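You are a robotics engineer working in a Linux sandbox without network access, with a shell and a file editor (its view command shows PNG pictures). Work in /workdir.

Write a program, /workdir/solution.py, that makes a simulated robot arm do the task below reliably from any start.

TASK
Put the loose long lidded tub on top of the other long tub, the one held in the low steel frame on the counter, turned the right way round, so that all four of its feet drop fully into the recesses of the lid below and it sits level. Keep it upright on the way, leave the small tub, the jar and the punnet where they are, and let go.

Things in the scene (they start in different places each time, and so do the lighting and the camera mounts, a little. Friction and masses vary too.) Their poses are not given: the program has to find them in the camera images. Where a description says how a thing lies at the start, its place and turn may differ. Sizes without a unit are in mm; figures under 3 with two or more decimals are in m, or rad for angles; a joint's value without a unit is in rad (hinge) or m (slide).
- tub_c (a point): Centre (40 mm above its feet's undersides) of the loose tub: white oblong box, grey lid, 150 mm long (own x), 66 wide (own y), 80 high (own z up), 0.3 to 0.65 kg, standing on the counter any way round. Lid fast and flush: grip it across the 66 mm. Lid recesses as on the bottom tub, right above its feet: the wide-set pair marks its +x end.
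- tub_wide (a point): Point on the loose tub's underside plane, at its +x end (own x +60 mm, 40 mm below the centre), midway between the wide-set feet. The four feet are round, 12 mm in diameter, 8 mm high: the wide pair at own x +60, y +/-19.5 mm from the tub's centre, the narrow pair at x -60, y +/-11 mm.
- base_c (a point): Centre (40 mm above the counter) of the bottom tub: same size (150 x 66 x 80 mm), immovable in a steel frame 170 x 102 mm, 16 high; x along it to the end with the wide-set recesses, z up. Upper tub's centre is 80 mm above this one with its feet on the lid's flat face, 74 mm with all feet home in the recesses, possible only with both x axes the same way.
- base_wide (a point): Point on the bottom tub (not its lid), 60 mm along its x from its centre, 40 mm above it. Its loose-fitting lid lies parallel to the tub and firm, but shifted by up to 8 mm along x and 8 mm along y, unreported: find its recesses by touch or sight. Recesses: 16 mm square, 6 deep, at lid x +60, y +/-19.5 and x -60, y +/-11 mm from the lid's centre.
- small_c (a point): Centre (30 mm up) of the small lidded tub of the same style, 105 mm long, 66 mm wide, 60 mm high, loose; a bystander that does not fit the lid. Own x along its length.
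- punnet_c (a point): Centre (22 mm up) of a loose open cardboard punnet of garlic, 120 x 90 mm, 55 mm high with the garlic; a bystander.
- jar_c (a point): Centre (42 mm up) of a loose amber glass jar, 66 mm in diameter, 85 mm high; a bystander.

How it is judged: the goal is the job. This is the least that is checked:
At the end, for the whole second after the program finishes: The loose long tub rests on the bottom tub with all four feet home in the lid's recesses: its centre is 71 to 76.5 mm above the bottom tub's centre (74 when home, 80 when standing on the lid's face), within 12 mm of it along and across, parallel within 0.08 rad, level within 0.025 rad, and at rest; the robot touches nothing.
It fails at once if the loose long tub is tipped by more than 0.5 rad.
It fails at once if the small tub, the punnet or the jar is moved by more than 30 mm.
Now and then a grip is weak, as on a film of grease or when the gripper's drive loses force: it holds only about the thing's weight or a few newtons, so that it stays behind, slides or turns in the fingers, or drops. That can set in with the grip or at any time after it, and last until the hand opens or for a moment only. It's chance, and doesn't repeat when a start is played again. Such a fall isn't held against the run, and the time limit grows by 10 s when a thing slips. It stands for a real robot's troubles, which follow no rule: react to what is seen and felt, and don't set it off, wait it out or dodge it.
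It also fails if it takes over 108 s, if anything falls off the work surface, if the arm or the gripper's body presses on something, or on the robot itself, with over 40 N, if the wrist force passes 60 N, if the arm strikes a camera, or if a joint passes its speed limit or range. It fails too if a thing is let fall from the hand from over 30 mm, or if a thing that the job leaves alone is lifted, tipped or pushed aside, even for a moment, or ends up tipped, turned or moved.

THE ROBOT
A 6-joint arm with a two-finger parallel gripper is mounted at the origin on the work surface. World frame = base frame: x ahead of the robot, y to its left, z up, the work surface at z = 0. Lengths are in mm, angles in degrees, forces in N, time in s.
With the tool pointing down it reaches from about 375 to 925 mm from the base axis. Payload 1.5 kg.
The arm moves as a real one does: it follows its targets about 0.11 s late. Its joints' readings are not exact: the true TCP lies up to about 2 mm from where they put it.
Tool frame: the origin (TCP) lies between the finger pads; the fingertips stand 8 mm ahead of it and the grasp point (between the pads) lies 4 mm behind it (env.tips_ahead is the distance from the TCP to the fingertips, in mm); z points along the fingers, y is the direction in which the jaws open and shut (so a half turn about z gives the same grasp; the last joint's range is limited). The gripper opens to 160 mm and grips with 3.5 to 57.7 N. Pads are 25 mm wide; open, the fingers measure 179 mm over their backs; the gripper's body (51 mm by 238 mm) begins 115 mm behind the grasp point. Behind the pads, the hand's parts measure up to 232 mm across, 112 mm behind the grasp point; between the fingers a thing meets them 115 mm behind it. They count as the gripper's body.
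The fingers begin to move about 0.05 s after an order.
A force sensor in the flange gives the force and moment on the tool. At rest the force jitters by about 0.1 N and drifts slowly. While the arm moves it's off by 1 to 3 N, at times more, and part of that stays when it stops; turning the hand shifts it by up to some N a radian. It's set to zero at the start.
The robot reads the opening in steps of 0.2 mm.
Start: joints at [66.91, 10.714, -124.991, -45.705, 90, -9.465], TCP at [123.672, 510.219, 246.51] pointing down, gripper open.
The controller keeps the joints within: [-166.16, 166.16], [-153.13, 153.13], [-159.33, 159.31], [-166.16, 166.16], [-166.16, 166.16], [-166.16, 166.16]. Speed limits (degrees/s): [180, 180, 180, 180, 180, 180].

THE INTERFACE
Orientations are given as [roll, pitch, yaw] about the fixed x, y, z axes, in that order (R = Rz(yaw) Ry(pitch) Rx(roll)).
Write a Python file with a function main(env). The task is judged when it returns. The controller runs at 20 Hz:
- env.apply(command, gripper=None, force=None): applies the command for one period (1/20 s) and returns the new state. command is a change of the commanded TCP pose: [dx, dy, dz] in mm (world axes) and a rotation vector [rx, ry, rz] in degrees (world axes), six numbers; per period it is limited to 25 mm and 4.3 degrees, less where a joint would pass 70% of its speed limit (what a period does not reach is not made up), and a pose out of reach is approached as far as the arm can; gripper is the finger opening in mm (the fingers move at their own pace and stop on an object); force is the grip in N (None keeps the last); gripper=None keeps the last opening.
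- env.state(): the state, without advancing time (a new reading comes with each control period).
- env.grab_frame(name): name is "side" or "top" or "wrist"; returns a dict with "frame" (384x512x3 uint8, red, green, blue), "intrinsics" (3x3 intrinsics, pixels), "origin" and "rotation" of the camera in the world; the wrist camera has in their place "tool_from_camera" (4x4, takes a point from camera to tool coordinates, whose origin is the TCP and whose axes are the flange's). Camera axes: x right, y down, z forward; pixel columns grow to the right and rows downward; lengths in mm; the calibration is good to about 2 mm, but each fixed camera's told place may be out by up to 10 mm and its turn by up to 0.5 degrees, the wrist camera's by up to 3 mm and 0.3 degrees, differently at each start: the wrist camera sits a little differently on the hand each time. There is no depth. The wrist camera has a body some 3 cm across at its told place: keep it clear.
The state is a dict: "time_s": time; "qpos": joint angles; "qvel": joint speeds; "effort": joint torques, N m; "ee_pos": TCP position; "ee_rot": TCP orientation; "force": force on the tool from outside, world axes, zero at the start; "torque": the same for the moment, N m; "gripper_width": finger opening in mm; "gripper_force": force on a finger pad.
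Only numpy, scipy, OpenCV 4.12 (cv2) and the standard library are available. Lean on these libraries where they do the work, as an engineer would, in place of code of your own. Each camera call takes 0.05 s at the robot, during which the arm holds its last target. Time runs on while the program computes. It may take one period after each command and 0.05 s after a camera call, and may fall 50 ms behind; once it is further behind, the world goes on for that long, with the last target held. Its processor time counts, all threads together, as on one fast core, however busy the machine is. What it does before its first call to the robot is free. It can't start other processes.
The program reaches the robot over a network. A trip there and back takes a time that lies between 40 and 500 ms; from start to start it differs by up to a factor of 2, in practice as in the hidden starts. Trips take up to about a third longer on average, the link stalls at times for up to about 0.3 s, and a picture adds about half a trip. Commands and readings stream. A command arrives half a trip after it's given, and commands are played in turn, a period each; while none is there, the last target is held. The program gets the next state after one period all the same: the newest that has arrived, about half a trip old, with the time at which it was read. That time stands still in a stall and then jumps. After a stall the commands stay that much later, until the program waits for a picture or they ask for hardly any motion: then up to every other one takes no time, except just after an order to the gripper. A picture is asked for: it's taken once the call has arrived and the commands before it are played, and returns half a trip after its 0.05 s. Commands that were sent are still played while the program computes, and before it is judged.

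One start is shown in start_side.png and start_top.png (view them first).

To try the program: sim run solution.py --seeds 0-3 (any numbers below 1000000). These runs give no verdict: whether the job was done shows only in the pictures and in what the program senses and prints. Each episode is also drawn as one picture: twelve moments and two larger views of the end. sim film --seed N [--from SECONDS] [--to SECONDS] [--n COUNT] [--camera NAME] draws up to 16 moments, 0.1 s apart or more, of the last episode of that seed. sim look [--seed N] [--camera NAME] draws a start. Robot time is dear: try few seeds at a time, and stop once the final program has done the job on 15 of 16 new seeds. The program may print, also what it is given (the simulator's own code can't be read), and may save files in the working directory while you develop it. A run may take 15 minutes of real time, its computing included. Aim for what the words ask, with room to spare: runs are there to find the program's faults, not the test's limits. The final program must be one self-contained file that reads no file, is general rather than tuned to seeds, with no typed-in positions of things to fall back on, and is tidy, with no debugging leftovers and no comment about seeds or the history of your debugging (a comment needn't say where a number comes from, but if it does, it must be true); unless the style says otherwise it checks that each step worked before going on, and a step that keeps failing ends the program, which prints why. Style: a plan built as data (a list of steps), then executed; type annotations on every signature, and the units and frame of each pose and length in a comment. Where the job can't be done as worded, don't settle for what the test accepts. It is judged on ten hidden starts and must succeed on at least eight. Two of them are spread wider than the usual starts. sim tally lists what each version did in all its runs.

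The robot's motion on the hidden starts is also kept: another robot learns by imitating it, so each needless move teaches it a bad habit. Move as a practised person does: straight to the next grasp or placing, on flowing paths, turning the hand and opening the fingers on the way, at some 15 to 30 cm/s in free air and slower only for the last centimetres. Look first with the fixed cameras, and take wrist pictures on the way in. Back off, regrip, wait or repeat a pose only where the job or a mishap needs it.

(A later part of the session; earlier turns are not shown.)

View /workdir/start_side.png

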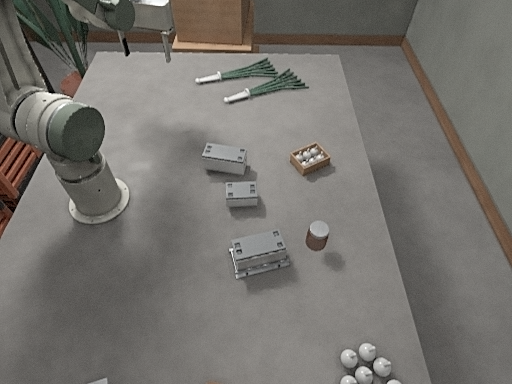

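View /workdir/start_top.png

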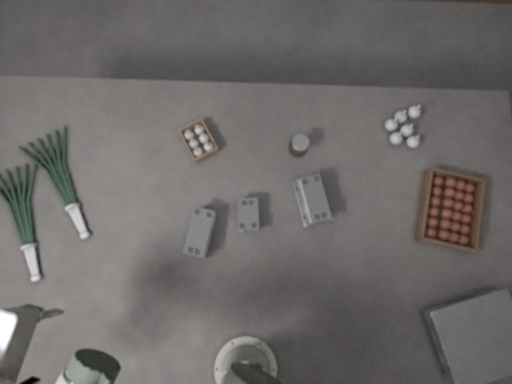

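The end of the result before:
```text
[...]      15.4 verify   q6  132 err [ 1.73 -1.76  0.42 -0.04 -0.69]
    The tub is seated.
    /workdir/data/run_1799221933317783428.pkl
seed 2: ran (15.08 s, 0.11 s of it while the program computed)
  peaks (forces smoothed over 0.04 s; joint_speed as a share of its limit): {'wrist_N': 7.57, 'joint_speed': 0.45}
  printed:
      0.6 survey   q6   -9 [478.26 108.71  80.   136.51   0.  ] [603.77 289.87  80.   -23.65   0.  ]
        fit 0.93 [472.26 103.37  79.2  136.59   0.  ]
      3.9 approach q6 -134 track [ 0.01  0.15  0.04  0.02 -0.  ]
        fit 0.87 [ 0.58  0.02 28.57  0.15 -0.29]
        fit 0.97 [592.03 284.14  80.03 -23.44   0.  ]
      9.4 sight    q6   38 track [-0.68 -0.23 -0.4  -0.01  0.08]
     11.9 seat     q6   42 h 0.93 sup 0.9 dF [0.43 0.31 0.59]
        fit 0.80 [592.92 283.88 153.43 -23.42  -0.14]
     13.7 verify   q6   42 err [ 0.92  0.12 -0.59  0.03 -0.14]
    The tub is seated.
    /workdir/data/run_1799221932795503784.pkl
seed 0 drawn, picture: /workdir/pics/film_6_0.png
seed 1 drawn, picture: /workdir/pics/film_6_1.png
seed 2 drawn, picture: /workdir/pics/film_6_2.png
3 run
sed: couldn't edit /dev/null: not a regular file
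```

View /workdir/pics/film_6_1.png

```bash
cd /workdir; cat > show.py <<'E'
import pickle,sys,numpy as np
np.set_printoptions(precision=2,suppress=True,linewidth=200)
log,p=pickle.load(open(sys.argv[1],'rb'))
c=np.cumsum([l[1] for l in log],0)[:,:3]+[123.672,510.219,246.51]
k=int(sys.argv[3]) if len(sys.argv)>3 else 2
for i,(n,cm,s) in enumerate(log):
    if n in sys.argv[2].split(',') and i%k==0: print(n,'%.2f'%s['time_s'],c[i],s['ee_pos'],s['ee_rot'],s['force'],'%.1f %.1f'%(s['gripper_width'],s['gripper_force']))
E
python3 show.py data/run_1799221933025426218.pkl seat,release,verify; python3 show.py data/run_1799221933317783428.pkl seat,release,verify | tail -n 26; python3 -c "
import cv2,numpy as np
I=[cv2.resize(cv2.imread(f'bank/{c}_{i}.png')[90:330,130:400],None,fx=3,fy=3,interpolation=cv2.INTER_CUBIC) for i in (46,103) for c in ('top','side')]
cv2.imwrite('m.png',np.vstack([np.hstack(I[:2]),np.hstack(I[2:])]))"
```

View /workdir/m.png

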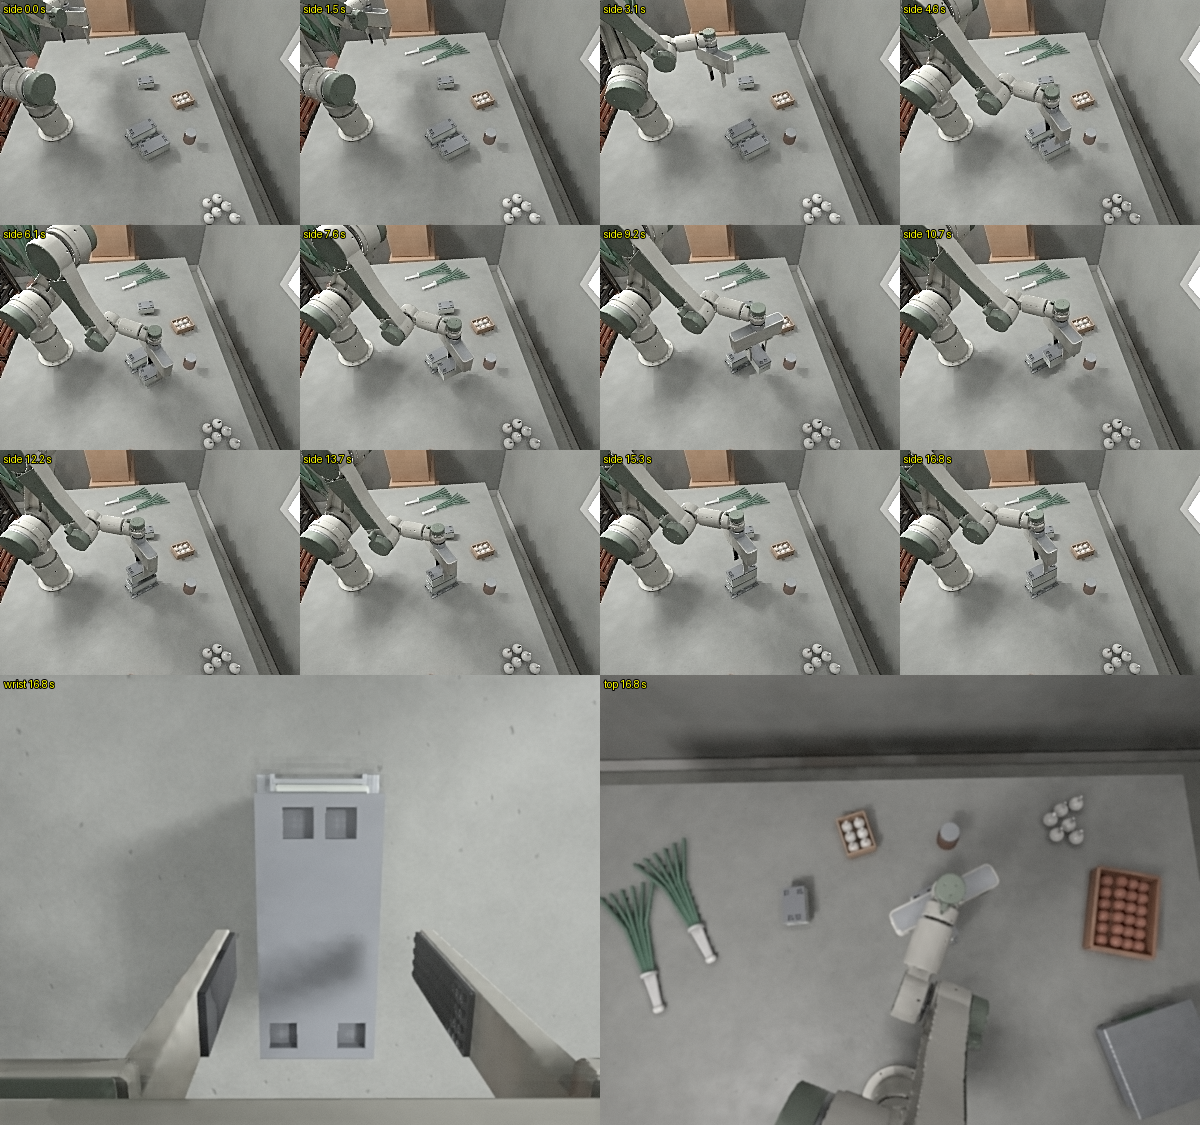

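```text
seat 9.18 [ 543.84 -161.17  174.  ] [ 543.61 -160.65  173.85] [-179.99    0.04  -28.54] [ 3.82 -8.75 -4.18] 65.9 30.0
seat 9.26 [ 543.75 -162.94  174.  ] [ 543.64 -160.82  173.86] [-180.      0.03  -28.55] [ 3.78 -8.79 -4.09] 65.9 30.0
seat 9.32 [ 543.46 -169.18  174.  ] [ 543.67 -160.91  173.87] [-180.      0.03  -28.55] [ 3.95 -8.52 -4.1 ] 65.9 30.0
seat 9.45 [ 542.88 -181.25  174.  ] [ 543.71 -161.01  173.89] [-180.      0.03  -28.56] [ 4.03 -8.61 -4.32] 65.9 30.0
seat 9.57 [ 542.05 -198.7   174.  ] [ 543.72 -161.06  173.91] [-180.      0.02  -28.56] [ 4.12 -8.66 -4.07] 65.9 30.0
seat 9.68 [ 541.07 -219.34  174.  ] [ 543.76 -161.37  173.92] [-179.98    0.02  -28.53] [ 3.99 -8.81 -3.97] 65.9 30.0
seat 9.78 [ 540.09 -239.97  174.  ] [ 543.83 -164.33  174.07] [-179.96   -0.03  -28.45] [ 4.25 -7.7  -4.22] 65.9 30.0
seat 9.89 [ 539.26 -257.42  173.  ] [ 543.42 -174.37  174.08] [-179.96   -0.05  -28.36] [ 3.31 -7.55 -4.26] 65.9 30.0
seat 9.99 [ 538.69 -269.5   166.87] [ 542.6  -189.58  173.99] [-179.99   -0.07  -28.29] [ 3.28 -6.07 -5.23] 65.9 30.0
seat 10.08 [ 538.39 -275.73  155.62] [ 541.67 -207.62  173.96] [179.98  -0.13 -28.23] [ 4.77 -7.08 -4.24] 65.9 30.0
seat 10.19 [ 538.31 -277.5   144.37] [ 540.4  -230.69  173.86] [179.95  -0.18 -28.15] [ 3.86 -7.29 -3.9 ] 65.9 30.0
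seat 10.29 [ 538.3  -277.55  137.8 ] [ 539.4  -250.6   173.69] [179.91  -0.27 -28.09] [ 4.19 -9.44 -3.7 ] 65.9 30.0
seat 10.38 [ 538.3  -277.55  135.91] [ 539.14 -264.94  171.65] [179.88  -0.41 -28.02] [ 4.13 -9.64 -3.26] 65.9 30.0
seat 10.46 [ 538.3  -277.55  135.02] [ 538.89 -272.34  165.86] [179.91  -0.44 -27.94] [ 4.81 -9.31 -3.54] 65.9 30.0
seat 10.59 [ 538.3  -277.55  134.13] [ 538.11 -277.17  149.01] [180.    -0.21 -27.81] [ 4.93 -9.19 -3.84] 65.9 30.0
seat 10.67 [ 538.3  -277.55  133.24] [ 537.36 -276.78  140.44] [-179.96   -0.01  -27.74] [ 5.26 -9.46 -4.22] 65.9 30.0
seat 10.78 [ 538.3  -277.55  132.35] [ 537.16 -276.52  134.6 ] [-179.95    0.01  -27.71] [ 3.44 -9.03 -4.9 ] 65.9 30.0
seat 10.88 [ 538.3  -277.55  131.46] [ 538.7  -277.38  135.6 ] [-179.98   -0.33  -27.7 ] [ 4.42 -8.46 -3.26] 65.9 30.0
seat 10.95 [ 538.3  -277.55  130.57] [ 539.06 -277.79  135.96] [179.99  -0.44 -27.71] [ 4.38 -8.65 -4.18] 65.9 30.0
seat 11.07 [ 538.3  -277.55  129.68] [ 538.94 -277.6   134.78] [-179.99   -0.41  -27.7 ] [ 4.01 -8.44 -4.77] 65.9 30.0
seat 11.18 [ 538.3  -277.55  128.8 ] [ 538.61 -277.44  133.31] [-179.99   -0.35  -27.7 ] [ 4.01 -8.67 -4.83] 65.9 30.0
seat 11.28 [ 538.3  -277.55  127.91] [ 538.54 -277.4   132.21] [-179.99   -0.33  -27.71] [ 3.83 -9.01 -4.52] 65.9 30.0
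seat 11.36 [ 538.3  -277.55  127.02] [ 538.54 -277.39  131.47] [-179.99   -0.33  -27.7 ] [ 3.68 -8.74 -4.39] 65.9 30.0
seat 11.49 [ 538.3  -277.55  126.13] [ 538.46 -277.41  130.18] [-180.     -0.32  -27.71] [ 3.98 -8.62 -4.58] 65.9 30.0
seat 11.59 [ 538.3  -277.55  125.24] [ 538.46 -277.37  129.27] [-179.99   -0.31  -27.7 ] [ 4.29 -8.31 -3.75] 65.9 30.0
seat 11.66 [ 538.3  -277.55  125.24] [ 538.44 -277.39  128.67] [-180.     -0.31  -27.71] [ 4.32 -8.81 -3.59] 65.9 30.0
seat 11.78 [ 538.3  -277.55  125.24] [ 538.58 -277.47  127.74] [-180.     -0.35  -27.7 ] [ 4.7  -8.57 -1.66] 65.9 30.0
seat 11.88 [ 538.3  -277.55  125.24] [ 539.11 -277.86  127.72] [180.    -0.46 -27.7 ] [ 2.37 -7.52  2.97] 65.9 30.0
release 11.98 [ 538.3  -277.55  125.24] [ 539.23 -277.92  127.68] [179.98  -0.54 -27.7 ] [-5.97 -1.81 17.63] 65.9 30.0
release 12.07 [ 538.3  -277.55  125.24] [ 539.24 -277.94  127.67] [179.97  -0.58 -27.7 ] [-7.78 -0.97 20.48] 65.9 30.0
release 12.18 [ 538.3  -277.55  125.24] [ 539.24 -277.94  127.66] [179.97  -0.58 -27.7 ] [-7.99 -0.9  20.27] 65.9 30.0
release 12.29 [ 538.3  -277.55  125.24] [ 539.24 -277.94  127.66] [179.97  -0.58 -27.7 ] [-8.16 -0.72 20.29] 65.9 30.0
release 12.38 [ 538.3  -277.55  125.24] [ 539.8  -278.36  127.3 ] [179.96  -0.62 -27.71] [ 5.7  -8.92  0.32] 69.1 0.0
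release 12.47 [ 538.3  -277.55  125.31] [ 538.93 -278.1   126.1 ] [179.96  -0.47 -27.72] [ 4.51 -8.19  0.12] 80.4 0.0
release 12.55 [ 538.3  -277.55  127.52] [ 538.95 -278.31  126.15] [179.95  -0.49 -27.73] [ 4.54 -8.51  0.69] 82.4 0.0
release 12.69 [ 538.3  -277.55  134.86] [ 538.86 -278.12  125.84] [179.96  -0.44 -27.73] [ 4.78 -8.61  0.2 ] 83.0 0.0
release 12.77 [ 538.3  -277.55  147.71] [ 538.64 -278.01  125.65] [179.97  -0.4  -27.73] [ 4.74 -8.43  0.23] 83.0 0.0
release 12.89 [ 538.3  -277.55  163.58] [ 538.57 -277.98  125.59] [179.97  -0.37 -27.73] [ 4.82 -8.63  0.31] 83.0 0.0
release 12.98 [ 538.3  -277.55  178.4 ] [ 538.   -277.51  125.21] [179.99  -0.23 -27.73] [ 5.15 -9.06  0.11] 83.0 0.0
release 13.03 [ 538.3  -277.55  188.64] [ 537.06 -276.99  125.55] [-179.99   -0.05  -27.74] [ 4.72 -9.   -0.79] 83.0 0.0
release 13.18 [ 538.3  -277.55  193.17] [ 536.86 -276.81  136.86] [-179.98   -0.01  -27.74] [ 4.25 -8.48 -0.81] 83.0 0.0
release 13.28 [ 538.3  -277.55  193.85] [ 537.8  -277.36  153.61] [179.99  -0.22 -27.73] [ 4.19 -9.02 -1.37] 83.0 0.0
verify 13.39 [ 538.3  -277.55  193.85] [ 538.38 -277.75  171.73] [179.97  -0.39 -27.73] [ 4.94 -8.87  0.09] 83.0 0.0
verify 13.47 [ 538.3  -277.55  193.85] [ 538.9  -278.12  183.78] [179.95  -0.55 -27.72] [ 3.75 -8.46  1.04] 83.0 0.0
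seat 12.41 [ 509.82 -109.58  133.69] [ 509.86 -109.47  138.98] [-179.98    0.48 -154.04] [-1.81  7.52 -5.43] 65.9 30.0
seat 12.50 [ 509.82 -109.58  132.8 ] [ 510.44 -109.6   136.88] [-179.94    0.53 -154.04] [-1.73  8.15 -4.81] 65.9 30.0
seat 12.62 [ 509.82 -109.58  131.91] [ 511.19 -109.85  136.64] [-179.82    0.65 -154.04] [-1.24  8.03 -3.91] 65.9 30.0
seat 12.72 [ 509.82 -109.58  131.02] [ 510.75 -109.63  135.36] [-179.87    0.61 -154.04] [-2.01  7.64 -4.23] 65.9 30.0
seat 12.81 [ 509.82 -109.58  130.13] [ 510.31 -109.46  134.05] [-179.93    0.55 -154.04] [-1.8   8.08 -5.05] 65.9 30.0
seat 12.90 [ 509.82 -109.58  129.25] [ 510.2  -109.43  132.98] [-179.95    0.53 -154.04] [-0.7   8.1  -4.99] 65.9 30.0
seat 12.99 [ 509.82 -109.58  128.36] [ 510.11 -109.34  131.95] [-179.97    0.52 -154.04] [-0.87  7.38 -4.8 ] 65.9 30.0
seat 13.11 [ 509.82 -109.58  127.47] [ 510.   -109.31  130.76] [-179.99    0.51 -154.04] [-1.4   8.   -4.69] 65.9 30.0
seat 13.21 [ 509.82 -109.58  126.58] [ 509.98 -109.29  129.83] [-179.99    0.51 -154.04] [-1.59  7.63 -4.19] 65.9 30.0
seat 13.31 [ 509.82 -109.58  125.69] [ 509.92 -109.45  128.91] [-179.99    0.5  -154.05] [-1.02  7.96 -4.76] 65.9 30.0
seat 13.39 [ 509.82 -109.58  125.25] [ 509.9  -109.5   128.15] [-180.      0.5  -154.06] [-1.25  7.97 -4.82] 65.9 30.0
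seat 13.51 [ 509.82 -109.58  125.25] [ 509.88 -109.56  127.11] [-180.      0.5  -154.07] [-1.48  8.12 -3.8 ] 65.9 30.0
release 13.60 [ 509.82 -109.58  125.25] [ 510.58 -109.91  127.05] [-179.88    0.59 -154.07] [-3.03  8.41  1.54] 65.9 30.0
release 13.68 [ 509.82 -109.58  125.25] [ 511.13 -110.12  127.03] [-179.8     0.66 -154.07] [-4.51  8.69  6.67] 65.9 30.0
release 13.82 [ 509.82 -109.58  125.25] [ 511.47 -110.24  127.04] [-179.75    0.71 -154.06] [-5.18  9.49  8.49] 65.9 30.0
release 13.91 [ 509.82 -109.58  125.25] [ 511.03 -110.08  126.34] [-179.84    0.65 -154.08] [-1.98  7.75 -0.51] 76.6 0.0
release 14.00 [ 509.82 -109.58  125.92] [ 510.97 -110.02  126.2 ] [-179.85    0.65 -154.07] [-1.43  7.84 -0.01] 82.2 0.0
release 14.11 [ 509.82 -109.58  130.48] [ 510.57 -109.82  125.85] [-179.9     0.6  -154.07] [-1.44  7.78  0.29] 83.0 0.0
release 14.21 [ 509.82 -109.58  140.77] [ 510.25 -109.7   125.57] [-179.95    0.56 -154.07] [-1.3   8.03  0.34] 83.0 0.0
release 14.30 [ 509.82 -109.58  155.66] [ 510.04 -109.64  125.41] [-179.98    0.53 -154.08] [-1.24  7.81  0.27] 83.0 0.0
release 14.39 [ 509.82 -109.58  171.6 ] [ 508.64 -109.16  125.33] [ 179.82    0.35 -154.09] [-1.54  7.4  -0.72] 83.0 0.0
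release 14.52 [ 509.82 -109.58  184.52] [ 507.58 -108.72  132.86] [ 179.69    0.24 -154.08] [-2.13  8.45 -1.5 ] 83.0 0.0
release 14.61 [ 509.82 -109.58  191.89] [ 508.29 -108.94  145.09] [ 179.79    0.33 -154.08] [-0.89  8.1  -0.81] 83.0 0.0
release 14.70 [ 509.82 -109.58  194.11] [ 508.72 -109.09  160.01] [ 179.88    0.41 -154.07] [-0.6   7.58 -0.62] 83.0 0.0
verify 14.80 [ 509.82 -109.58  194.18] [ 509.49 -109.37  176.37] [-179.96    0.55 -154.07] [-0.83  7.6   0.25] 83.0 0.0
verify 14.90 [ 509.82 -109.58  194.18] [ 510.06 -109.57  188.62] [-179.83    0.67 -154.07] [-1.37  7.54  0.69] 83.0 0.0
```

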